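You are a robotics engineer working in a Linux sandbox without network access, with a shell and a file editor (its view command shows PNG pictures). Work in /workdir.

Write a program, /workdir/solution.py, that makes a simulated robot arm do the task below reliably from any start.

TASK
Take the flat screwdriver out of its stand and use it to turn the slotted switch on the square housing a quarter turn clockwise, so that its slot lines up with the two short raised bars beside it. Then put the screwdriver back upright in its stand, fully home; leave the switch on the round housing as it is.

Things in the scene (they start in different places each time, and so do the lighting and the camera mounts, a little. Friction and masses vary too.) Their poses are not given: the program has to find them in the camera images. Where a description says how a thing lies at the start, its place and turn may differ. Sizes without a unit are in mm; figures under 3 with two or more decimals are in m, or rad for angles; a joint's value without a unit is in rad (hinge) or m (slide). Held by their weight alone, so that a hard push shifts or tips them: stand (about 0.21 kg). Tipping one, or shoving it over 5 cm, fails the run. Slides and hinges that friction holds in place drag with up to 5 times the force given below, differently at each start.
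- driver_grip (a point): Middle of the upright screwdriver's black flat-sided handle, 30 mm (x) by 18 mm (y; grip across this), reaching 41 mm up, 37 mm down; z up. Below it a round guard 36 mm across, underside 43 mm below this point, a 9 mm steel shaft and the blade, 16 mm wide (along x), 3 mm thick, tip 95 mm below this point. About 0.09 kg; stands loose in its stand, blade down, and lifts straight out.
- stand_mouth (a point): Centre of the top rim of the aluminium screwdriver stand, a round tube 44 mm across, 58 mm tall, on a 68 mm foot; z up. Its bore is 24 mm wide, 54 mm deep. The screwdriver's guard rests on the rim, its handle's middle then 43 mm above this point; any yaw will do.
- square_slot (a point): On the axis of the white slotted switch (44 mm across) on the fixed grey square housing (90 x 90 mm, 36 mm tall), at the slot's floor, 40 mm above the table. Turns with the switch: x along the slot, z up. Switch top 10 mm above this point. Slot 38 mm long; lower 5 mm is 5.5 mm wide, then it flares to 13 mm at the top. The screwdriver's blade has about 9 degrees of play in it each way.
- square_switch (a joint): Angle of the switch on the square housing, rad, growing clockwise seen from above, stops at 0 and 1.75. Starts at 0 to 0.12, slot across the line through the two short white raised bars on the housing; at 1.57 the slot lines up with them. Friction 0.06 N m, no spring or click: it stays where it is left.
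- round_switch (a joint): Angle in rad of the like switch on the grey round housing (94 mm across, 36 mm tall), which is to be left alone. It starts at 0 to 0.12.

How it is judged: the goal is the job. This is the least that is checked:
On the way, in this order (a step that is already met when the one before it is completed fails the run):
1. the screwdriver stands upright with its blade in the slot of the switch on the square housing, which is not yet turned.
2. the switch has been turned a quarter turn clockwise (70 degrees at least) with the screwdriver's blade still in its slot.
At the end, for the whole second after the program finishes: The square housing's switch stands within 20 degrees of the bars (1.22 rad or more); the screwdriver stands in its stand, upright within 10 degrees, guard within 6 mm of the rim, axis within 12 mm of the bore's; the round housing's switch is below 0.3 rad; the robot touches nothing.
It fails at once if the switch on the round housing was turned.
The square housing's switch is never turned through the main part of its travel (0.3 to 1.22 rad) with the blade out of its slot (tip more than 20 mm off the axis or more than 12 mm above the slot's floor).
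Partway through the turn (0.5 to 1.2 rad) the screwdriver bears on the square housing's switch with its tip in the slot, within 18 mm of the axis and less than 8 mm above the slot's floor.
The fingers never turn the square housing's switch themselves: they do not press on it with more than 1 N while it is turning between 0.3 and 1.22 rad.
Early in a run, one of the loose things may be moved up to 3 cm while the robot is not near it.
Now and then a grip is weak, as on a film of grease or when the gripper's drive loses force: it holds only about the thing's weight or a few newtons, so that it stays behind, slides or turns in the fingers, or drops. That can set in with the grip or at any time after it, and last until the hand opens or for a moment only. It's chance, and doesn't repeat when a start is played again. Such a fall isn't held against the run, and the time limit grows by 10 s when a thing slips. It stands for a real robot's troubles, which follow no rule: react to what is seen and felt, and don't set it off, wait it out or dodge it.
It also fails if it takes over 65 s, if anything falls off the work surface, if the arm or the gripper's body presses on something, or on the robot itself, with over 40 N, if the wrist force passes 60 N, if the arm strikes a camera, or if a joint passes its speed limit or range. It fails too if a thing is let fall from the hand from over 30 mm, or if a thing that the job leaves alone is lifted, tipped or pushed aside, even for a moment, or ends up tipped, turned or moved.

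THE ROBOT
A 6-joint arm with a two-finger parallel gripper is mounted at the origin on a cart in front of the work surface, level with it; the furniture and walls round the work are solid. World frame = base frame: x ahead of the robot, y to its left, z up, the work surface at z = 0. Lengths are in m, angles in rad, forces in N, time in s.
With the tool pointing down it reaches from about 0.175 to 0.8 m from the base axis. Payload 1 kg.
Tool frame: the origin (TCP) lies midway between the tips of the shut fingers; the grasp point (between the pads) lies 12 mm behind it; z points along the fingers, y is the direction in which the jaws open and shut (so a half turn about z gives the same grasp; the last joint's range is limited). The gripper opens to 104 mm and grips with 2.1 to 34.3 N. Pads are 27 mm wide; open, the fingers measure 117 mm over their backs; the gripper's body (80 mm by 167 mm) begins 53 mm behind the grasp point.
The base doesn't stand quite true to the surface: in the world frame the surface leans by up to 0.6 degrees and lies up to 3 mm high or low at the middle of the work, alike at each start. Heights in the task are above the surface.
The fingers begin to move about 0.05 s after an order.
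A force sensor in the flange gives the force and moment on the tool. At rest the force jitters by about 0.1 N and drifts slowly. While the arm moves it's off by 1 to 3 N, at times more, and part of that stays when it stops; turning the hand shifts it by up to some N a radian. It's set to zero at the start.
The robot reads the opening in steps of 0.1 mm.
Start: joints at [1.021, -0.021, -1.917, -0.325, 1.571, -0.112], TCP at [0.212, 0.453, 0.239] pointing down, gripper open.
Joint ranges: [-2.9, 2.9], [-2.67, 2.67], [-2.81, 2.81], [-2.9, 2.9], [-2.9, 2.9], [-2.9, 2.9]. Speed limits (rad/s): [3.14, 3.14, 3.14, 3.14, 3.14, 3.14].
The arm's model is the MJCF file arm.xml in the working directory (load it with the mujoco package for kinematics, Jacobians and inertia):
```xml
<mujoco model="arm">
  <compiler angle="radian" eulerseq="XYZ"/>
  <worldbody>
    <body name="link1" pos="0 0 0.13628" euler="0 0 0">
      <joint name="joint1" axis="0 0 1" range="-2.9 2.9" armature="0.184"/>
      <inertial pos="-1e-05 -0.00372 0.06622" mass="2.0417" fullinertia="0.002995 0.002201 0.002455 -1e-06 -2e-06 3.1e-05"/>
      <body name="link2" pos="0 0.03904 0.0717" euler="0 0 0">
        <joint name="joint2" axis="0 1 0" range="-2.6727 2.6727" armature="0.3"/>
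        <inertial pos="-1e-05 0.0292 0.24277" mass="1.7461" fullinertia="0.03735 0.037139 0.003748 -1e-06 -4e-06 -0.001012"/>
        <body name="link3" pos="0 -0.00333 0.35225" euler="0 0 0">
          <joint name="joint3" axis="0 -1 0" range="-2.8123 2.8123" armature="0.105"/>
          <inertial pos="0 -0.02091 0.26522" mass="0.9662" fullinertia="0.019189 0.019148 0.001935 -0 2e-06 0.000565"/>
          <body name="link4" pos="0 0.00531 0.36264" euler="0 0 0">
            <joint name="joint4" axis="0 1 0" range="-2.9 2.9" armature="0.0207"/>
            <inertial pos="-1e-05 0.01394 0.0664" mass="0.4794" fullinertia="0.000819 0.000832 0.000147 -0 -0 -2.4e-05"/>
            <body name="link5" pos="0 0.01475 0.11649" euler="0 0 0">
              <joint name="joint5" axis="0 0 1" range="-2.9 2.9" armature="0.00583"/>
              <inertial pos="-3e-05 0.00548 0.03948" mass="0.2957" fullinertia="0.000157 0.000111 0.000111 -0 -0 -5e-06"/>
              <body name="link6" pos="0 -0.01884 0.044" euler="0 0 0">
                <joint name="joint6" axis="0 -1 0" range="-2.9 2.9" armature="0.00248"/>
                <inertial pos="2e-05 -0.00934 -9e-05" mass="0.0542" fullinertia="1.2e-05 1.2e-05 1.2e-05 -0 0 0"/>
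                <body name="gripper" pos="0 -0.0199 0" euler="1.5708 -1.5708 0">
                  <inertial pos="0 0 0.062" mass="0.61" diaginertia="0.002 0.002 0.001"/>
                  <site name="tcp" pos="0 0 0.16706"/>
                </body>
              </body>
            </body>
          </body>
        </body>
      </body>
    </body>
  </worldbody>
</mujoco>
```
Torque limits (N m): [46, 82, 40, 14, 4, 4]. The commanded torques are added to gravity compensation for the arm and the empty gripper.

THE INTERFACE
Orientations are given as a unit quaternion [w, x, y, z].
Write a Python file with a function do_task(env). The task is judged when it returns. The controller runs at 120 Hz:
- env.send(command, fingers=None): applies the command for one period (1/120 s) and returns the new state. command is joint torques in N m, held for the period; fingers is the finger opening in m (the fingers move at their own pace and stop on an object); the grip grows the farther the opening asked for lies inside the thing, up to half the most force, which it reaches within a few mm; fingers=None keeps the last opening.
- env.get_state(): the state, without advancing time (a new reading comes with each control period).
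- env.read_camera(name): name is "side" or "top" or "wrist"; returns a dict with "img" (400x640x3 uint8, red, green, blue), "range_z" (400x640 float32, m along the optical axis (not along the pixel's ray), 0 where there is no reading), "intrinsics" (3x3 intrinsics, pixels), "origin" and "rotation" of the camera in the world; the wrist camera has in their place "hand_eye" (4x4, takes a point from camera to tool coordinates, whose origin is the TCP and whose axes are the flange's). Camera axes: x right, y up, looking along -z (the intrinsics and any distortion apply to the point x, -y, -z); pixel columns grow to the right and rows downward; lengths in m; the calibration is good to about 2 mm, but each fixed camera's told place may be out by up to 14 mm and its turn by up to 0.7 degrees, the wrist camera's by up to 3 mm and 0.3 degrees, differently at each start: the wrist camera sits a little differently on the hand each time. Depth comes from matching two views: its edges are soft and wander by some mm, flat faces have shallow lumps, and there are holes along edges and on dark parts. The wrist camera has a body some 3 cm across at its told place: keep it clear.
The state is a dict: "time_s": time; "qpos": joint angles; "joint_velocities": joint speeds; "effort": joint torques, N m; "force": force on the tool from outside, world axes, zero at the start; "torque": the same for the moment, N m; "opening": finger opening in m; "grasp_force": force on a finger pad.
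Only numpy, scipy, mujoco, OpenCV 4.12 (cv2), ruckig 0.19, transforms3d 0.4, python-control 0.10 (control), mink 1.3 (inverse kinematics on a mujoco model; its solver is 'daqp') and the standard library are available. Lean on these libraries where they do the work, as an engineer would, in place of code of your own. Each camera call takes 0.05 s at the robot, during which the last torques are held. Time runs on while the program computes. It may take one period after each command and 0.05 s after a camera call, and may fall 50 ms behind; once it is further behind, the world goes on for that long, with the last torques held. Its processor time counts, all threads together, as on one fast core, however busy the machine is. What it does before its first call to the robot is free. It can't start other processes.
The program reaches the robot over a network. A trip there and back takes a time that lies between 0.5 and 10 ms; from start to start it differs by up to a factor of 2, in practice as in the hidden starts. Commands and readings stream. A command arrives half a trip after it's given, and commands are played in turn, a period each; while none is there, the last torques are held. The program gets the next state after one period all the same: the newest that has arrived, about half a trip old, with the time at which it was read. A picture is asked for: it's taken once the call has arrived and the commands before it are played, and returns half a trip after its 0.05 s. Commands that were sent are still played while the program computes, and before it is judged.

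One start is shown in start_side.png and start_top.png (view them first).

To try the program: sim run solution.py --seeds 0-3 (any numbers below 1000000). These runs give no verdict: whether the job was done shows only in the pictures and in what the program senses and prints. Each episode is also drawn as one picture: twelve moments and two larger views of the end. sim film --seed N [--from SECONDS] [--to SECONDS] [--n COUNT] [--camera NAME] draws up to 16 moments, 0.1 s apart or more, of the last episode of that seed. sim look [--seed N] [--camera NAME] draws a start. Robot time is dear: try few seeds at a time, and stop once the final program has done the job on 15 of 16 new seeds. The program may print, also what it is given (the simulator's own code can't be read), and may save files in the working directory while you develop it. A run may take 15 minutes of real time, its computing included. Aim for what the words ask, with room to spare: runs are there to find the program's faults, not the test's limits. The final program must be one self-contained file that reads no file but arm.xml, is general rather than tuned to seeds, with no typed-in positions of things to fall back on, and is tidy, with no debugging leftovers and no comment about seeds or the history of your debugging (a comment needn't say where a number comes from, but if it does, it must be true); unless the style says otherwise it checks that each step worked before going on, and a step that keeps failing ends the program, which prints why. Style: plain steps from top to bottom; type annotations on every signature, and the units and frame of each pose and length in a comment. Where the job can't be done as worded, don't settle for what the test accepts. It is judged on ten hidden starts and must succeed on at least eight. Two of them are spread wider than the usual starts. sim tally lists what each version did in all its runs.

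View /workdir/start_side.png

View /workdir/start_top.png

```bash
cd /workdir; ls -la; sim --help; sim run --help; sim look --help; sim film --help; nproc; python -V
```

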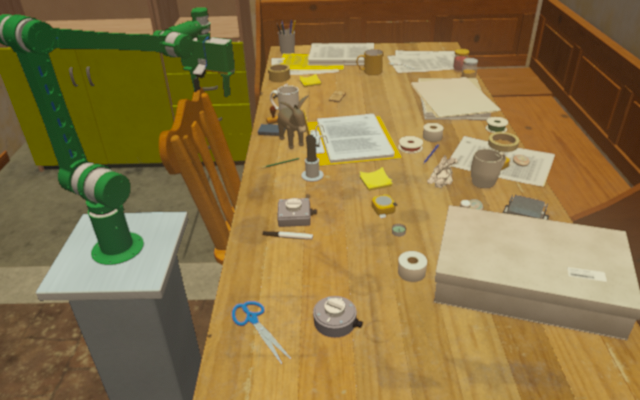

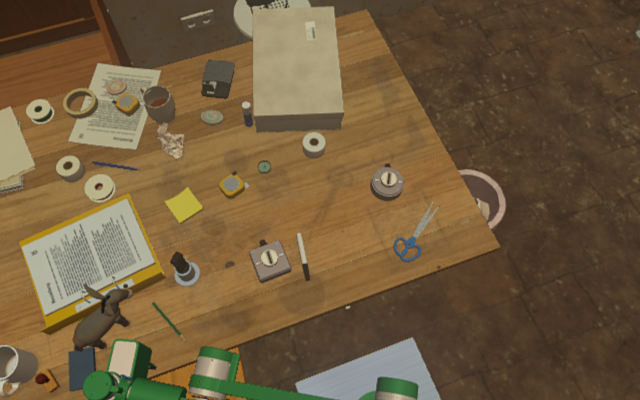

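```text
total 656
drwxr-xr-x  3 agent agent   4096 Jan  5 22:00 .
drwxr-xr-x 23 root  root    4096 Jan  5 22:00 ..
-rw-r--r--  1 agent agent   2084 Jan  1  1970 arm.xml
drwxr-xr-x  2 agent agent   4096 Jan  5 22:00 pics
-rw-r--r--  1 agent agent 308657 Jan  1  1970 start_side.png
-rw-r--r--  1 agent agent 344003 Jan  1  1970 start_top.png
usage: sim [-h] {run,look,film,tally} ...

positional arguments:
  {run,look,film,tally}

options:
  -h, --help            show this help message and exit
usage: sim run [-h] [--seeds SEEDS] [--film] program

positional arguments:
  program

options:
  -h, --help     show this help message and exit
  --seeds SEEDS
  --film
usage: sim look [-h] [--seed SEED] [--camera CAMERA]

options:
  -h, --help       show this help message and exit
  --seed SEED
  --camera CAMERA
usage: sim film [-h] [--seed SEED] [--from START] [--to STOP] [--n N]
                [--camera CAMERA]

options:
  -h, --help       show this help message and exit
  --seed SEED
  --from START
  --to STOP
  --n N
  --camera CAMERA
4
Python 3.13.15
```

```bash
cd /workdir; for s in 1 2 3 4 5 6; do sim look --seed $s --camera top; done; sim look --seed 1 --camera wrist; sim look --seed 1; ls pics
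```

```text
picture: /workdir/pics/look_1.png
picture: /workdir/pics/look_2.png
picture: /workdir/pics/look_3.png
picture: /workdir/pics/look_4.png
picture: /workdir/pics/look_5.png
picture: /workdir/pics/look_6.png
picture: /workdir/pics/look_7.png
picture: /workdir/pics/look_8.png
look_1.png
look_2.png
look_3.png
look_4.png
look_5.png
look_6.png
look_7.png
look_8.png
```

```bash
cd /workdir; python -c "
import cv2,numpy as np
I=[cv2.imread(f'pics/look_{i}.png') for i in range(1,9)]
print([i.shape for i in I])
I=[cv2.resize(i,(640,400)) for i in I]
cv2.imwrite('m.png',np.vstack([np.hstack(I[i:i+2]) for i in range(0,8,2)]))"
```

View /workdir/m.png

```text
[(400, 640, 3), (400, 640, 3), (400, 640, 3), (400, 640, 3), (400, 640, 3), (400, 640, 3), (400, 640, 3), (400, 640, 3)]
```

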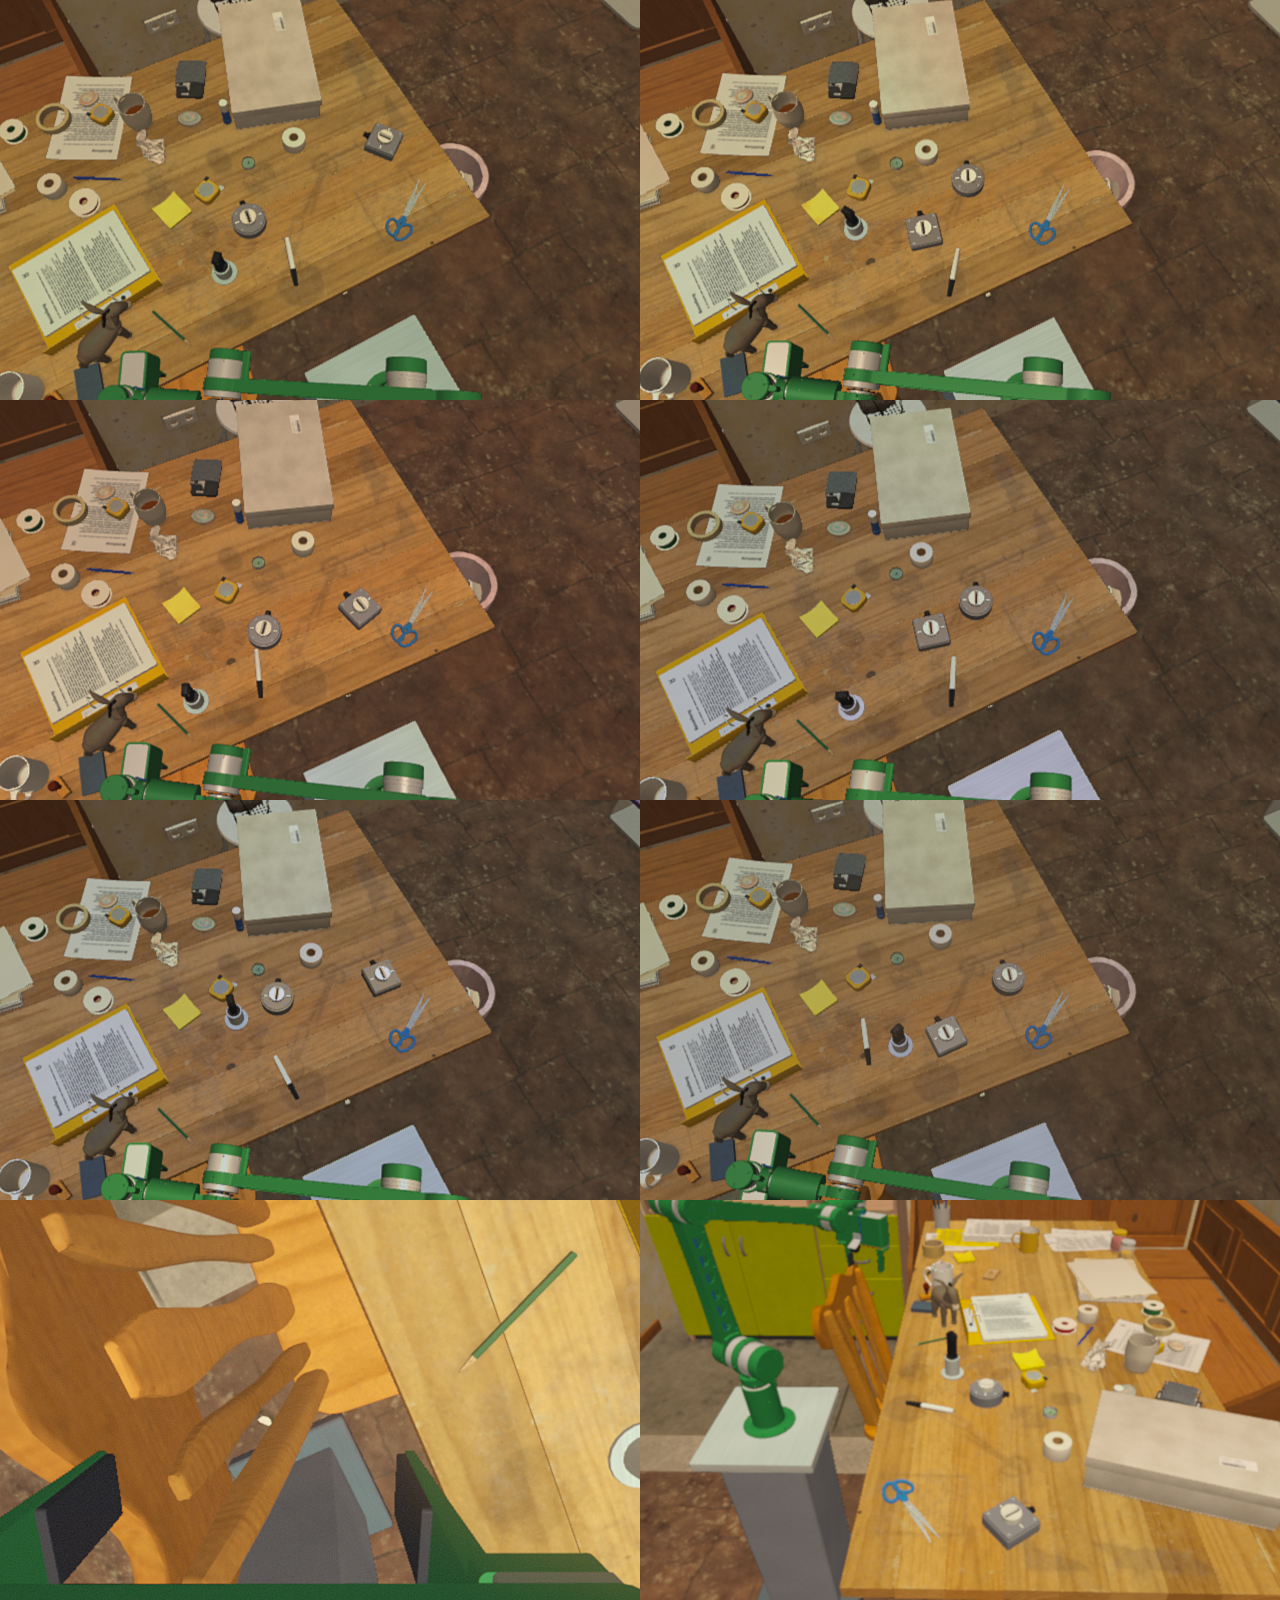

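```bash
cd /workdir; mkdir -p data; cat > cap.py <<'E'
import numpy as np, pickle, time
def do_task(env):
    d={n:env.read_camera(n) for n in ("top","side","wrist")}
    d['state']=env.get_state()
    k=time.time_ns()
    pickle.dump(d,open(f'data/cap_{k}.pkl','wb'))
    print(k,d['state'])
E
sim run cap.py --seeds 0-5; ls data; python -c "
import pickle,glob,numpy as np
np.set_printoptions(precision=4,suppress=True)
for f in sorted(glob.glob('data/cap*'))[:2]:
  d=pickle.load(open(f,'rb'))
  for n in ('top','side','wrist'):
    print(n,{k:v for k,v in d[n].items() if k not in('img','range_z')})
"
```

```text
seed 0: ran (1.46 s)
  peaks (forces smoothed over 0.04 s; joint_speed as a share of its limit): {'wrist_N': 0.53, 'joint_speed': 0.05}
  printed:
    1799186646392458285 {'time_s': 0.1583, 'qpos': array([ 1.02330126, -0.01919501, -1.92028783, -0.32020856,  1.57248002,
           -0.11177536]), 'joint_velocities': array([ 9.22200492e-04,  7.51995649e-05,  3.22151634e-04,  1.48974990e-03,
           -4.38212296e-05, -1.93771251e-03]), 'effort': array([-7.30192169e-02, -8.72076136e+00,  9.02424539e+00, -1.79572831e+00,
           -1.96376900e-04,  3.40428844e-03]), 'force': array([-0.43656248, -0.11168067, -0.31118655]), 'torque': array([-0.01378534,  0.01829175,  0.00446431]), 'grasp_force': 0.0, 'opening': 0.103727}
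seed 1: ran (1.46 s)
  peaks (forces smoothed over 0.04 s; joint_speed as a share of its limit): {'wrist_N': 0.53, 'joint_speed': 0.05}
  printed:
    1799186645941539453 {'time_s': 0.1583, 'qpos': array([ 1.02330998, -0.01918203, -1.92029221, -0.32019941,  1.57247491,
           -0.1117871 ]), 'joint_velocities': array([ 0.00088095,  0.0020346 , -0.0011667 , -0.000405  , -0.00101081,
            0.00012121]), 'effort': array([-7.32209372e-02, -8.71567380e+00,  9.02397294e+00, -1.78927104e+00,
            1.93127428e-03, -3.98163726e-03]), 'force': array([-0.49382606,  0.62665985,  0.3909466 ]), 'torque': array([-0.00480351,  0.00341152,  0.01513612]), 'grasp_force': 0.0, 'opening': 0.103727}
seed 2: ran (1.46 s)
  peaks (forces smoothed over 0.04 s; joint_speed as a share of its limit): {'wrist_N': 0.53, 'joint_speed': 0.05}
  printed:
    1799186645906096718 {'time_s': 0.1583, 'qpos': array([ 1.02330085, -0.01918648, -1.92028062, -0.32019698,  1.57246926,
           -0.11178252]), 'joint_velocities': array([-1.56794883e-03,  8.04562439e-05,  9.40746600e-04, -1.95008922e-04,
            2.55252959e-03,  2.66813307e-04]), 'effort': array([-8.21306358e-02, -8.70933928e+00,  9.04069524e+00, -1.79806978e+00,
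            9.11871571e-03, -3.31888978e-03]), 'force': array([-0.25280759, -0.33428477, -0.41750925]), 'torque': array([ 0.01069666,  0.00756497, -0.00463311]), 'grasp_force': 0.0, 'opening': 0.103727}
seed 3: ran (1.46 s)
  peaks (forces smoothed over 0.04 s; joint_speed as a share of its limit): {'wrist_N': 0.53, 'joint_speed': 0.05}
  printed:
    1799186645941187503 {'time_s': 0.1583, 'qpos': array([ 1.02330306, -0.01918395, -1.92027824, -0.32020285,  1.5724724 ,
           -0.11178584]), 'joint_velocities': array([ 0.00126337, -0.00051729, -0.0001473 ,  0.00052601, -0.00100846,
           -0.00023703]), 'effort': array([-8.30240250e-02, -8.71875269e+00,  9.03152267e+00, -1.79138629e+00,
           -2.00116246e-02,  6.06317514e-03]), 'force': array([-0.81591161,  0.10257245, -0.14716047]), 'torque': array([-0.00350235,  0.00660388,  0.00583053]), 'grasp_force': 0.0, 'opening': 0.103727}
seed 4: ran (1.46 s)
  peaks (forces smoothed over 0.04 s; joint_speed as a share of its limit): {'wrist_N': 0.53, 'joint_speed': 0.05}
  printed:
    1799186649750205207 {'time_s': 0.1583, 'qpos': array([ 1.0233134 , -0.01917751, -1.92028552, -0.32020681,  1.57246873,
           -0.11176534]), 'joint_velocities': array([ 1.26021164e-03,  5.67087618e-04, -2.41181548e-03, -4.50942378e-05,
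            5.37863386e-04,  3.46288781e-04]), 'effort': array([-5.90226674e-02, -8.71179204e+00,  9.03876574e+00, -1.77703608e+00,
            5.60004362e-04, -6.86880139e-03]), 'force': array([ 0.77498035, -0.56384975, -0.06049667]), 'torque': array([-0.00303993, -0.02666755,  0.01862731]), 'grasp_force': 0.0, 'opening': 0.103727}
seed 5: ran (1.46 s)
  peaks (forces smoothed over 0.04 s; joint_speed as a share of its limit): {'wrist_N': 0.53, 'joint_speed': 0.05}
  printed:
    1799186649531068650 {'time_s': 0.1583, 'qpos': array([ 1.02331954, -0.01919087, -1.92027782, -0.32019967,  1.57247913,
           -0.11177768]), 'joint_velocities': array([ 1.60385503e-03, -2.53798199e-03, -5.68461704e-04, -1.45787192e-03,
           -3.74113557e-05, -8.42762338e-04]), 'effort': array([-7.94610021e-02, -8.71855016e+00,  9.04029999e+00, -1.81671511e+00,
           -2.57848785e-03, -1.75686689e-02]), 'force': array([ 0.1580334 , -0.38134481, -0.2389759 ]), 'torque': array([-0.03792569, -0.00095355,  0.01491437]), 'grasp_force': 0.0, 'opening': 0.103727}
6 run
cap_1799186645906096718.pkl
cap_1799186645941187503.pkl
cap_1799186645941539453.pkl
cap_1799186646392458285.pkl
cap_1799186649531068650.pkl
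cap_1799186649750205207.pkl
top {'intrinsics': array([[505.1191,   0.    , 305.7074],
       [  0.    , 505.1191, 206.9108],
       [  0.    ,   0.    ,   1.    ]]), 'origin': array([0.0382, 0.1952, 1.3396]), 'rotation': array([-0.5251, -0.113 ,  0.167 ,  0.8268])}
side {'intrinsics': array([[537.0868,   0.    , 322.1938],
       [  0.    , 537.0868, 203.9777],
       [  0.    ,   0.    ,   1.    ]]), 'origin': array([ 0.5617, -1.0819,  0.8924]), 'rotation': array([ 0.8888,  0.4583,  0.0098, -0.0001])}
wrist {'intrinsics': array([[426.1926,   0.    , 321.8584],
       [  0.    , 426.1926, 201.0161],
       [  0.    ,   0.    ,   1.    ]]), 'hand_eye': array([[-0.0004,  0.9629,  0.2697,  0.0702],
       [ 1.    ,  0.0005, -0.0002,  0.024 ],
       [-0.0004,  0.2697, -0.9629, -0.1463],
       [ 0.    ,  0.    ,  0.    ,  1.    ]])}
top {'intrinsics': array([[505.1191,   0.    , 305.7074],
       [  0.    , 505.1191, 206.9108],
       [  0.    ,   0.    ,   1.    ]]), 'origin': array([0.0525, 0.1953, 1.3327]), 'rotation': array([-0.5347, -0.1041,  0.168 ,  0.8216])}
side {'intrinsics': array([[537.0868,   0.    , 322.1938],
       [  0.    , 537.0868, 203.9777],
       [  0.    ,   0.    ,   1.    ]]), 'origin': array([ 0.5361, -1.0808,  0.8907]), 'rotation': array([ 0.8947,  0.4465, -0.004 ,  0.0096])}
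wrist {'intrinsics': array([[426.1926,   0.    , 321.8584],
       [  0.    , 426.1926, 201.0161],
       [  0.    ,   0.    ,   1.    ]]), 'hand_eye': array([[-0.0004,  0.9629,  0.2697,  0.0702],
       [ 1.    ,  0.0005, -0.0002,  0.024 ],
       [-0.0004,  0.2697, -0.9629, -0.1463],
       [ 0.    ,  0.    ,  0.    ,  1.    ]])}
```

```bash
cd /workdir; cat > hm.py <<'E'
import pickle,glob,numpy as np,cv2,mujoco
from transforms3d.quaternions import quat2mat
np.set_printoptions(precision=4,suppress=True)
def cloud(c):
    K=c['intrinsics'];z=c['range_z'];v,u=np.mgrid[:400,:640]
    P=np.stack([(u-K[0,2])/K[0,0]*z,-(v-K[1,2])/K[1,1]*z,-z],-1)
    return P@quat2mat(c['rotation']).T+c['origin'],z>0
rows=[]
for f in sorted(glob.glob('data/cap*'))[:2]:
    d=pickle.load(open(f,'rb'));r=[]
    for n in('top','side'):
        P,ok=cloud(d[n]);h=cv2.applyColorMap(np.clip((P[...,2]+.02)/.16*255,0,255).astype('u1'),cv2.COLORMAP_TURBO);h[~ok]=0
        r.append(cv2.resize(h[100:380,130:480],None,fx=2.4,fy=2.4,interpolation=cv2.INTER_NEAREST))
    rows.append(np.hstack(r))
cv2.imwrite('m.png',np.vstack(rows))
d=pickle.load(open(sorted(glob.glob('data/cap*'))[3],'rb'));P,ok=cloud(d['top'])
for n,(u,v) in dict(sq=(270,258),rd=(388,180),st=(178,258),box=(300,110),tape=(308,143),rabbit=(115,297),rab2=(95,325),corner=(490,243),edge=(250,330),book=(150,265),mug=(155,110),chair=(190,385)).items():print(n,P[v,u])
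P,ok=cloud(d['side'])
for n,(u,v) in dict(chair=(195,100),ch2=(170,140),rab=(290,110)).items():print(n,P[v,u])
m=mujoco.MjModel.from_xml_path('arm.xml');D=mujoco.MjData(m);D.qpos[:]=d['state']['qpos'];mujoco.mj_forward(m,D);print(D.site_xpos,D.site_xmat.reshape(3,3))
E
python hm.py
```

View /workdir/m.png

```text
sq [ 0.4779  0.1231 -0.0013]
rd [ 0.561  -0.2811 -0.0015]
st [ 0.5779  0.3519 -0.0023]
box [ 0.8301 -0.1186  0.0864]
tape [ 0.7714 -0.1193 -0.0086]
rabbit [0.4975 0.5074 0.1165]
rab2 [0.4574 0.5729 0.0984]
corner [0.0548 0.2142 1.3124]
edge [ 0.3196  0.2426 -0.0019]
book [0.5822 0.4244 0.0148]
mug [1.009  0.2661 0.0696]
chair [0.1872 0.3546 0.4396]
chair [0.1032 0.4952 0.1516]
ch2 [ 0.5365 -1.086   0.872 ]
rab [ 0.5365 -1.086   0.872 ]
[[0.2096 0.4516 0.2351]] [[ 0.422   0.9066 -0.0067]
 [ 0.9065 -0.4221 -0.0077]
 [-0.0098 -0.0028 -0.9999]]
```

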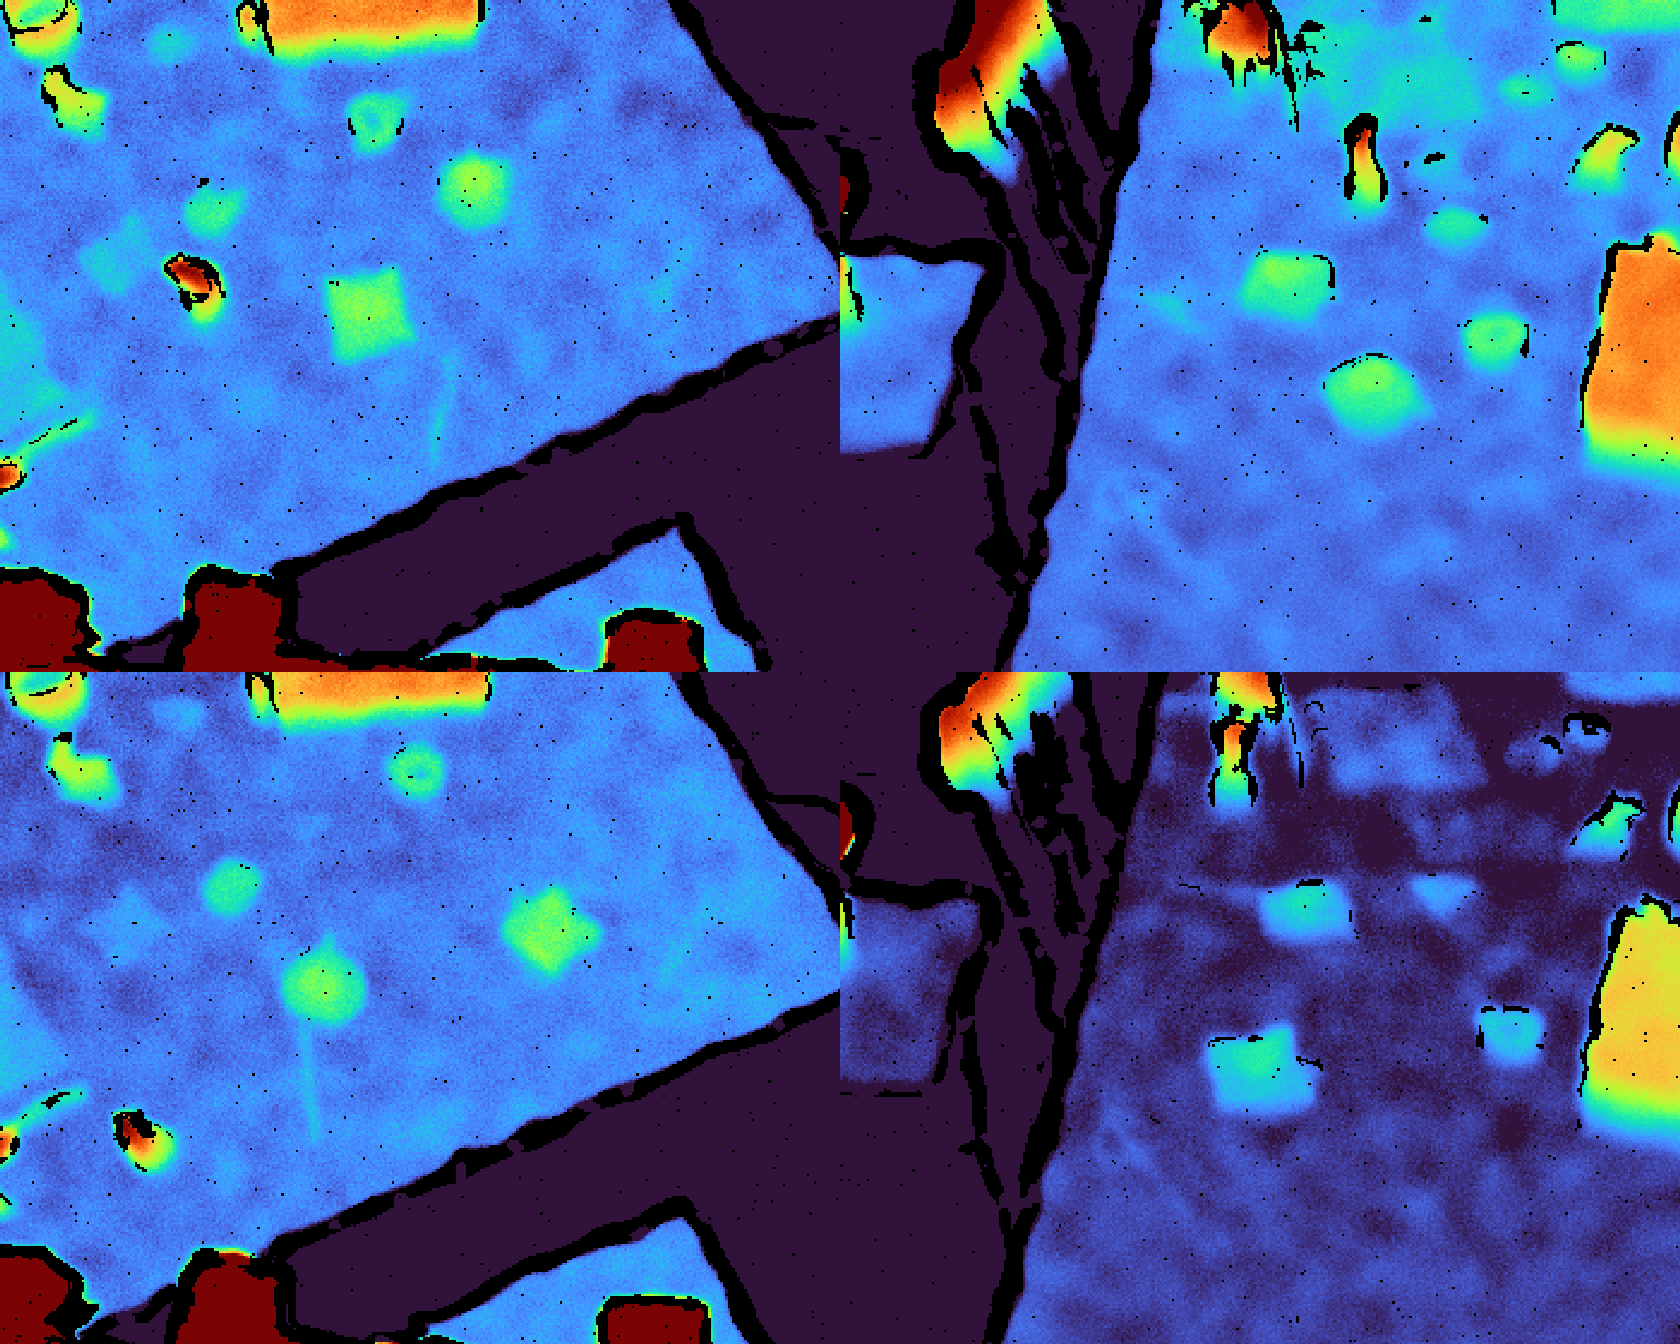

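```bash
cd /workdir; cat > base.py <<'E'
from __future__ import annotations
from dataclasses import dataclass
from typing import Any, Callable
import cv2, mink, mujoco
import numpy as np
from ruckig import InputParameter, Ruckig, Trajectory
from scipy import ndimage
from scipy.spatial.transform import Rotation
cv2.setNumThreads(1)
DT=1/120
def down(yaw):
    c,s=np.cos(yaw),np.sin(yaw)
    return np.array([[c,s,0],[s,-c,0],[0,0,-1.]])
@dataclass
class View:
    img:np.ndarray; depth:np.ndarray; K:np.ndarray; origin:np.ndarray; rot:np.ndarray
    def cloud(self,step=1):
        v,u=np.mgrid[0:400:step,0:640:step]; z=self.depth[::step,::step]; ok=z>0
        u,v,z=u[ok],v[ok],z[ok];K=self.K
        P=np.stack([(u-K[0,2])/K[0,0]*z,-(v-K[1,2])/K[1,1]*z,-z],-1)
        return P@self.rot.T+self.origin,self.img[::step,::step][ok].astype(np.float32)
    def project(self,P):
        c=(P-self.origin)@self.rot;K=self.K
        return np.stack([K[0,2]-K[0,0]*c[...,0]/c[...,2],K[1,2]+K[1,1]*c[...,1]/c[...,2]],-1)
def level(view):
    P,C=view.cloud()
    r=np.hypot(P[:,0],P[:,1]);k=(P[:,0]>.2)&(r<.95)&(P[:,2]>-.05)&(P[:,2]<.2)
    P,C=P[k],C[k];S=P[::10];A=np.c_[S[:,:2],np.ones(len(S))];pl=np.array([0,0,np.median(S[:,2])])
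    for t in(.02,.01,.006):
        k=abs(S[:,2]-A@pl)<t;pl=np.linalg.lstsq(A[k],S[k,2],rcond=None)[0]
    P[:,2]-=P[:,:2]@pl[:2]+pl[2]
    return P,C
CELL=.005
def grid(P,sel):
    i=np.floor((P[sel,:2]-[0,-1])/CELL).astype(int)
    return np.bincount(i[:,0]*400+i[:,1],minlength=200*400).reshape(200,400).astype(np.float32)
def ring(g,a,b):
    n=int(b/CELL);r=np.hypot(*np.mgrid[-n:n+1,-n:n+1])*CELL
    return cv2.filter2D(g,-1,((r>=a)&(r<=b)).astype(np.float32))
def peaks(s,least):
    out=[];s=s.copy()
    while len(out)<5 and s.max()>least:
        i,j=np.unravel_index(s.argmax(),s.shape);out.append((np.array([i+.5,j+.5])*CELL+[0,-1],float(s[i,j])))
        cv2.circle(s,(int(j),int(i)),14,0,-1)
    return out
def coarse(view):
    P,C=level(view);h=P[:,2];al=grid(P,h>-1)
    mid=grid(P,(h>.024)&(h<.062));low=grid(P,h<.018)
    s=ring(mid,0,.047)/(ring(al,0,.047)+20)*ring(low,.065,.085)/(ring(al,.065,.085)+20)
    H=peaks(s,.3)
    dark=C.max(1)<.45*np.median(C.max(1))
    n=ring(grid(P,(h>.07)&(h<.16)&dark),0,.02);o=ring(grid(P,h>.07),.04,.07)
    return H,peaks(n/(n+o+30),.1)
def fixed(c): return View(c['img'],c['range_z'],c['intrinsics'],c['origin'],Rotation.from_quat(c['rotation'],scalar_first=True).as_matrix())
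class Arm:
    def __init__(s,env):
        s.env=env;s.m=mujoco.MjModel.from_xml_path('arm.xml');s.m.opt.gravity[:]=0;s.d=mujoco.MjData(s.m)
        s.cfg=mink.Configuration(s.m);s.task=mink.FrameTask('tcp','site',1.,.3)
        s.st=env.get_state();s.cfg.update(s.st['qpos']);s.qd=np.zeros(6);s.I=np.zeros(6);s.f=None;s.log=[]
        s.sense();s.pr,s.Rr=s.p.copy(),s.R.copy()
    def sense(s):
        s.d.qpos[:]=s.st['qpos'];s.d.qvel[:]=s.qd;mujoco.mj_forward(s.m,s.d)
        s.p=s.d.site_xpos[0].copy();s.R=s.d.site_xmat[0].reshape(3,3).copy()
    def step(s,p,R):
        s.pr,s.Rr=p,R
        s.task.set_target(mink.SE3.from_rotation_and_translation(mink.SO3.from_matrix(R),p))
        q0=s.cfg.q
        qd=mink.solve_ik(s.cfg,[s.task],DT,'daqp',damping=1e-7);s.cfg.integrate_inplace(qd,DT)
        qdd=(qd-s.qd)/DT
        M=np.zeros((6,6));
        for i in range(6): mujoco.mj_mulM(s.m,s.d,M[i],np.eye(6)[i])
        e=q0-s.qd*DT-s.st['qpos'];ed=s.qd-s.st['joint_velocities'];s.qd=qd
        P=M@(400*e)+np.array([0,0,0,4,3,2])*e
        s.I=np.clip(s.I+P*5*DT,-np.array([5,5,5,2,1,1]),[5,5,5,2,1,1])
        tau=M@(qdd+32*ed)+P+s.I+s.d.qfrc_bias
        s.st=s.env.send(tau,s.f);s.sense();t=s.st
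        s.log.append(np.r_[t['time_s'],e,qd,tau,tau-M@qdd-s.d.qfrc_bias,s.p,p,t['force'],t['torque'],t['opening'],t['grasp_force'],t['joint_velocities'],t['qpos']])
    def hold(s,T):
        for _ in range(round(T/DT)):s.step(s.pr,s.Rr)
    def move(s,p,R,v=.35):
        p0,R0=s.pr,s.Rr;rv=Rotation.from_matrix(R@R0.T).as_rotvec();L=np.linalg.norm(p-p0)+1e-6;A=np.linalg.norm(rv)+1e-6
        i=InputParameter(1);i.target_position=[1.];i.max_velocity=[min(v/L,1.6/A)];i.max_acceleration=[min(1.2/L,6/A)];i.max_jerk=[i.max_acceleration[0]*8]
        tr=Trajectory(1);Ruckig(1).calculate(i,tr)
        for t in np.arange(DT,tr.duration+DT,DT):
            a=tr.at_time(min(t,tr.duration))[0][0];s.step(p0+a*(p-p0),Rotation.from_rotvec(a*rv).as_matrix()@R0)
    def look(s):
        s.hold(.3);c=s.env.read_camera('wrist');H=c['hand_eye']
        v=View(c['img'],c['range_z'],c['intrinsics'],s.p+s.R@H[:3,3],s.R@H[:3,:3]);s.st=s.env.get_state();return v
E
cat > t.py <<'E'
from base import *
import glob,pickle,time
np.set_printoptions(precision=3,suppress=True)
for f in sorted(glob.glob('data/cap*')):
    d=pickle.load(open(f,'rb'))
    for n in('top','side'):
        t=time.process_time();H,D=coarse(fixed(d[n]));print(n,round(time.process_time()-t,3),*[f'{p}{s:.2f}' for p,s in H],'|',*[f'{p}{s:.2f}' for p,s in D])
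E
OMP_NUM_THREADS=1 python t.py
```

```text
top 0.074 [0.522 0.058]0.90 [ 0.613 -0.127]0.81 [0.938 0.278]0.62 [ 0.758 -0.047]0.46 [0.438 0.798]0.43 | [0.608 0.222]0.79 [0.468 0.492]0.26 [0.413 0.578]0.16
side 0.048 [0.517 0.073]0.91 [ 0.608 -0.103]0.89 [0.922 0.302]0.55 [ 0.748 -0.022]0.54 [0.713 0.208]0.36 | [0.608 0.242]0.71 [0.458 0.518]0.42
top 0.051 [ 0.492 -0.172]0.89 [0.537 0.093]0.81 [0.922 0.252]0.61 [0.427 0.788]0.46 [0.297 0.583]0.45 | [0.422 0.338]0.77 [0.458 0.482]0.25
side 0.043 [ 0.497 -0.152]0.91 [0.537 0.123]0.91 [0.922 0.292]0.54 [ 0.753 -0.073]0.53 [0.443 0.383]0.31 | [0.438 0.363]0.79 [0.463 0.502]0.45 [0.233 0.703]0.14 [0.417 0.558]0.11
top 0.049 [ 0.613 -0.328]0.85 [0.568 0.127]0.85 [0.902 0.292]0.51 [0.417 0.812]0.47 [ 0.718 -0.088]0.45 | [0.463 0.248]0.82 [0.448 0.518]0.20 [0.393 0.593]0.11
side 0.041 [ 0.623 -0.338]0.94 [0.573 0.117]0.86 [0.927 0.278]0.58 [ 0.748 -0.093]0.55 | [0.482 0.242]0.79 [0.458 0.492]0.29
top 0.047 [ 0.618 -0.027]0.89 [ 0.708 -0.167]0.85 [0.943 0.268]0.56 [0.312 0.583]0.46 [0.273 0.318]0.37 | [0.603 0.262]0.81 [0.492 0.478]0.20 [0.417 0.573]0.15
side 0.045 [ 0.598 -0.007]0.92 [ 0.688 -0.142]0.83 [0.897 0.288]0.47 | [0.583 0.272]0.81 [0.453 0.498]0.50
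top 0.046 [ 0.562 -0.277]0.92 [0.633 0.018]0.81 [0.917 0.262]0.52 [ 0.718 -0.137]0.44 [0.312 0.588]0.43 | [0.618 0.147]0.62 [0.458 0.502]0.18 [0.273 0.443]0.18
side 0.043 [ 0.557 -0.267]0.93 [0.623 0.042]0.91 [0.907 0.302]0.66 [ 0.713 -0.098]0.63 [0.927 0.113]0.39 | [0.618 0.163]0.82 [0.438 0.498]0.32
top 0.048 [ 0.547 -0.122]0.90 [0.522 0.028]0.85 [0.912 0.272]0.58 [0.408 0.802]0.46 [ 0.738 -0.037]0.43 | [0.427 0.302]0.82 [0.453 0.508]0.19 [0.253 0.448]0.12
side 0.043 [ 0.547 -0.117]0.90 [0.522 0.028]0.88 [ 0.753 -0.027]0.54 [0.912 0.282]0.43 [0.698 0.667]0.31 | [0.417 0.302]0.67
```

```bash
cd /workdir; cat base.py > e1.py; cat >> e1.py <<'E'
import pickle,time
def do_task(env):
    H,D=coarse(fixed(env.read_camera('top')));a=Arm(env);V=[]
    a.move(a.pr+[0,0,.03],a.Rr)
    for n,(xy,_),z,zt in (('d',D[0],.14,.2),('h',H[0],.05,.17),('h',H[1],.05,.17)):
        az=np.arctan2(xy[1],xy[0])
        for dy in(-1.5,0,1.5):
            a.move(np.r_[xy,zt],down(az+dy));v=a.look();V.append((n,xy,v.__dict__,a.p,a.R))
    pickle.dump((V,np.array(a.log)),open(f'data/e1_{H[0][0][0]:.3f}.pkl','wb'))
E
sim run e1.py --seeds 0-1; ls data pics
```

```text
seed 0: stopped at 8.42 s: joint 4 passed its speed limit (8.42 s)
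  peaks (forces smoothed over 0.04 s; joint_speed as a share of its limit): {'wrist_N': 7.91, 'joint_speed': 2.33}
seed 1: stopped at 7.85 s: joint 4 passed its speed limit (7.85 s)
  peaks (forces smoothed over 0.04 s; joint_speed as a share of its limit): {'wrist_N': 4.75, 'joint_speed': 1.11}
seed 0 drawn, picture: /workdir/pics/film_8_0.png
seed 1 drawn, picture: /workdir/pics/film_8_1.png
2 run
data:
cap_1799186645906096718.pkl
cap_1799186645941187503.pkl
cap_1799186645941539453.pkl
cap_1799186646392458285.pkl
cap_1799186649531068650.pkl
cap_1799186649750205207.pkl

pics:
film_8_0.png
film_8_1.png
look_1.png
look_2.png
look_3.png
look_4.png
look_5.png
look_6.png
look_7.png
look_8.png
```

```bash
cd /workdir; cat base.py > e1.py; cat >> e1.py <<'E'
import pickle,time
def do_task(env):
    H,D=coarse(fixed(env.read_camera('top')));a=Arm(env);V=[]
    a.move(a.pr+[0,0,.03],a.Rr)
    xy=D[0][0];az=np.arctan2(xy[1],xy[0])
    for dy in(-1.5,0):
        a.move(np.r_[xy,.2],down(az+dy));v=a.look();V.append(('d',xy,v.__dict__,a.p,a.R))
    a.hold(.5)
    pickle.dump((V,np.array(a.log)),open(f'data/e1.pkl','wb'))
E
sim run e1.py --seeds 0; python -c "import matplotlib;print(matplotlib.__version__)"
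cat > pl.py <<'E'
import numpy as np,cv2
def plot(t,panels,f='m.png',W=1500,Hh=170):
    out=[];cols=[(0,0,220),(0,150,0),(220,0,0),(0,160,200),(200,0,200),(0,0,0)]
    for name,Y in panels:
        Y=np.asarray(Y).reshape(len(t),-1);im=np.full((Hh,W,3),255,'u1');lo,hi=Y.min(),Y.max()+1e-9
        X=(t-t[0])/(t[-1]-t[0])*(W-1);y=lambda v:(Hh-5-(v-lo)/(hi-lo)*(Hh-22))
        for s in range(int(np.ceil(t[0])),int(t[-1])+1):
            x=int((s-t[0])/(t[-1]-t[0])*(W-1));cv2.line(im,(x,0),(x,Hh),(225,)*3);cv2.putText(im,str(s),(x,Hh-2),0,.35,(0,0,0))
        cv2.line(im,(0,int(np.clip(y(0),-9,999))),(W,int(np.clip(y(0),-9,999))),(190,)*3)
        for j in range(Y.shape[1]):cv2.polylines(im,[np.c_[X,y(Y[:,j])].astype('i4')],False,cols[j%6],1,cv2.LINE_AA)
        cv2.putText(im,f'{name} [{lo:.4g},{hi:.4g}]',(5,13),0,.5,(0,0,0));im[-1]=0;out.append(im)
    cv2.imwrite(f,np.vstack(out))
E
python -c "
from pl import *;import pickle
V,L=pickle.load(open('data/e1.pkl','rb'))
plot(L[:,0],[('e',L[:,1:7]),('qd',L[:,7:13]),('v',L[:,39:45]),('fb123',L[:,19:22]),('fb456',L[:,22:25]),('perr',L[:,25:28]-L[:,28:31]),('F',L[:,31:34]),('dt',np.r_[0,np.diff(L[:,0])])])
cv2.imwrite('w.png',np.hstack([v[2]['img'][...,::-1] for v in V]))"
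```

View /workdir/m.png

View /workdir/w.png

```text
seed 0: ran (6.14 s)
  peaks (forces smoothed over 0.04 s; joint_speed as a share of its limit): {'wrist_N': 1.21, 'joint_speed': 0.59}
seed 0 drawn, picture: /workdir/pics/film_9_0.png
1 run
3.11.2
```

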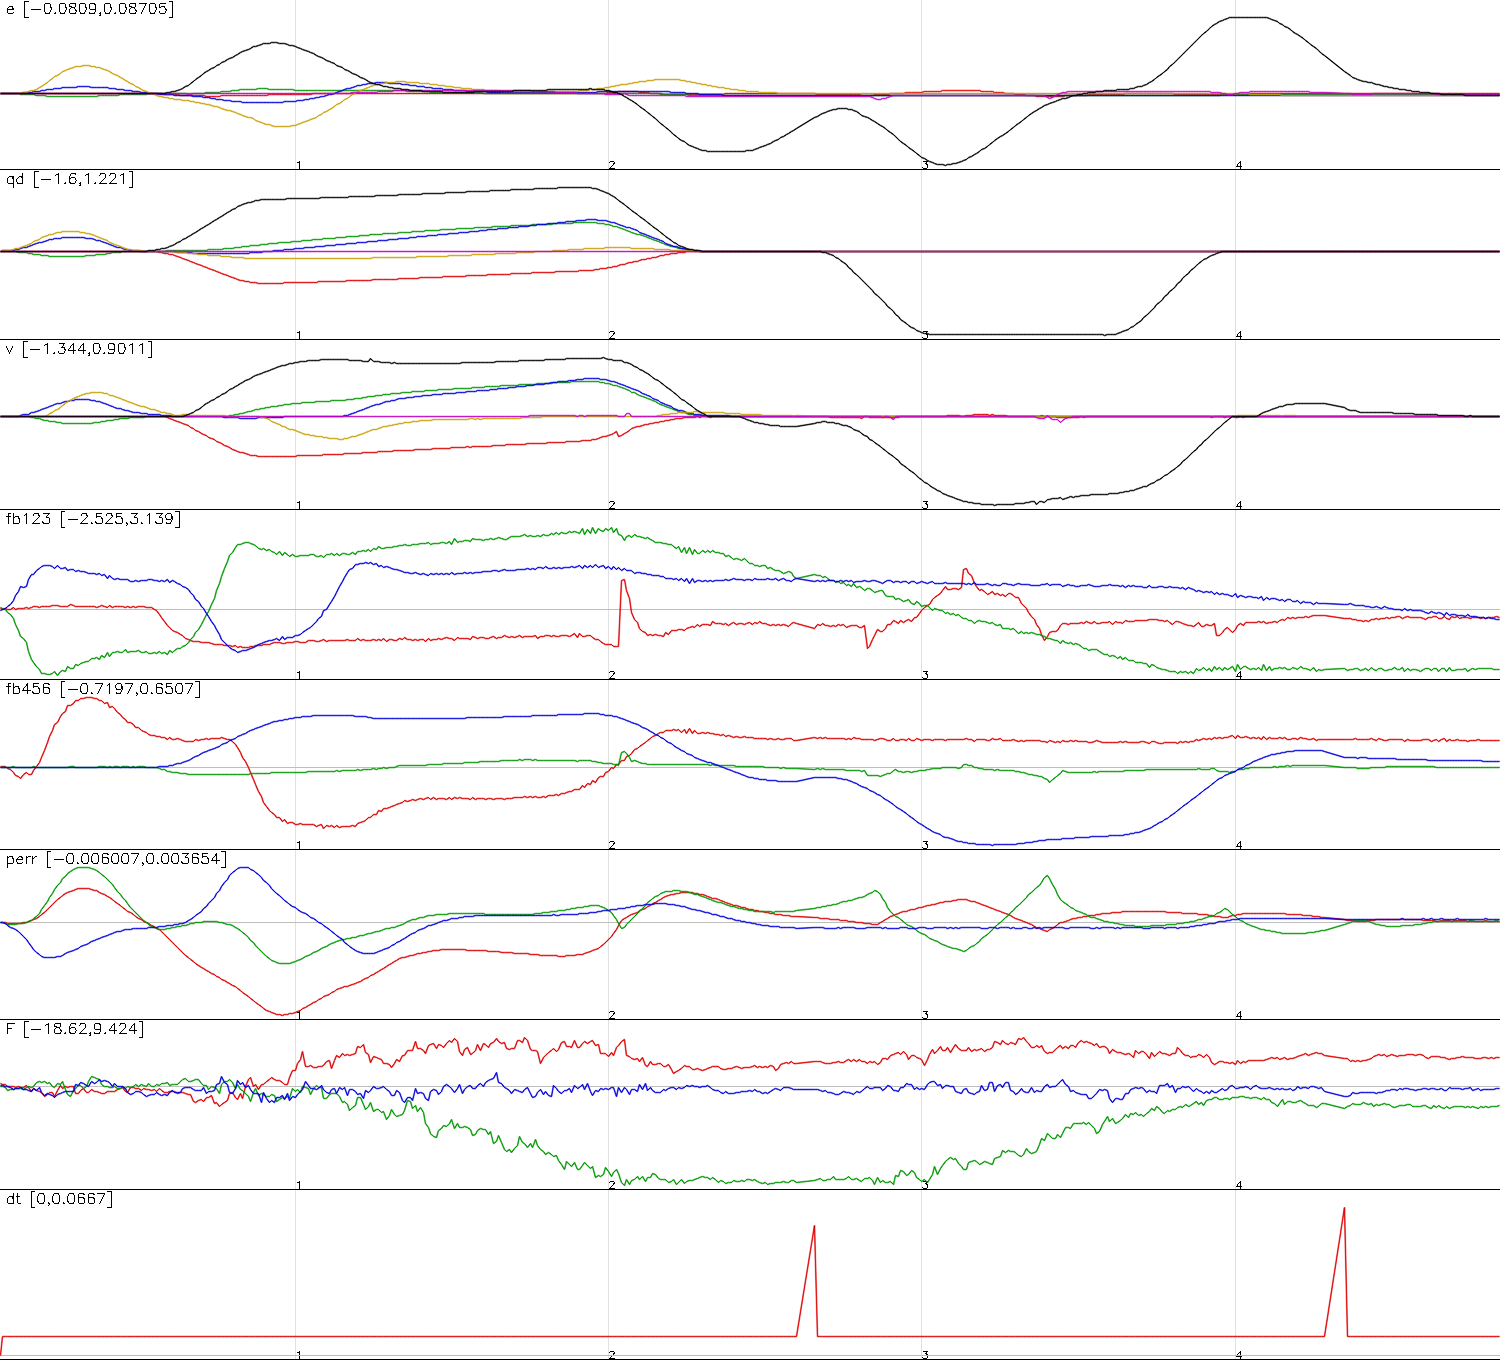

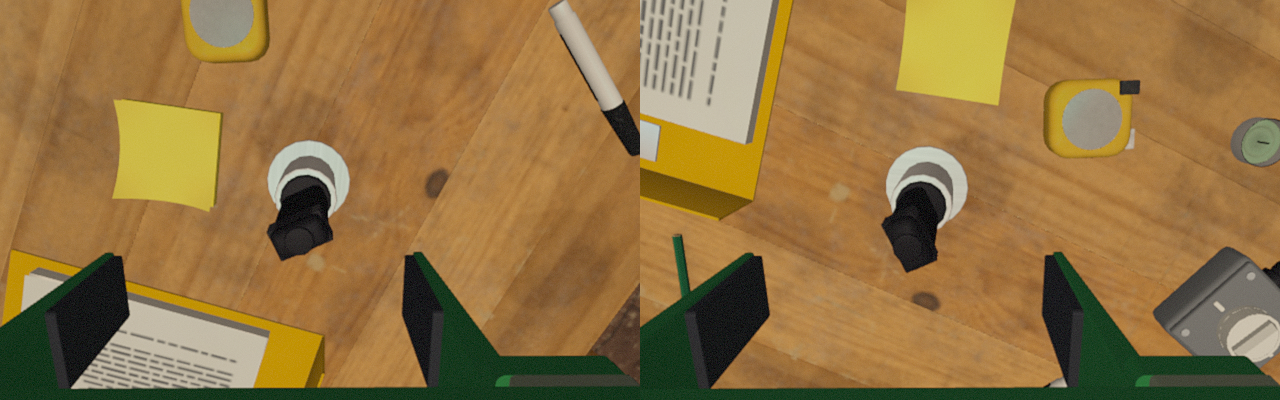

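```bash
cd /workdir; python -c "
import pickle,numpy as np,matplotlib.pyplot as P
V,L=pickle.load(open('data/e1.pkl','rb'))
k=(L[:,0]>1.8)&(L[:,0]<4.3);L=L[k];t=L[:,0]
f,a=P.subplots(6,1,figsize=(16,13))
for i,j in enumerate((0,4)):
  a[3*i].plot(t,L[:,1+j],'.-');a[3*i+1].plot(t,L[:,39+j]-L[:,7+j],'.-');a[3*i+1].plot(t[1:],np.diff(L[:,45+j])/np.diff(t)-L[1:,7+j]);a[3*i+2].plot(t,L[:,13+j],'.-')
P.tight_layout();P.savefig('m.png')"
```

View /workdir/m.png

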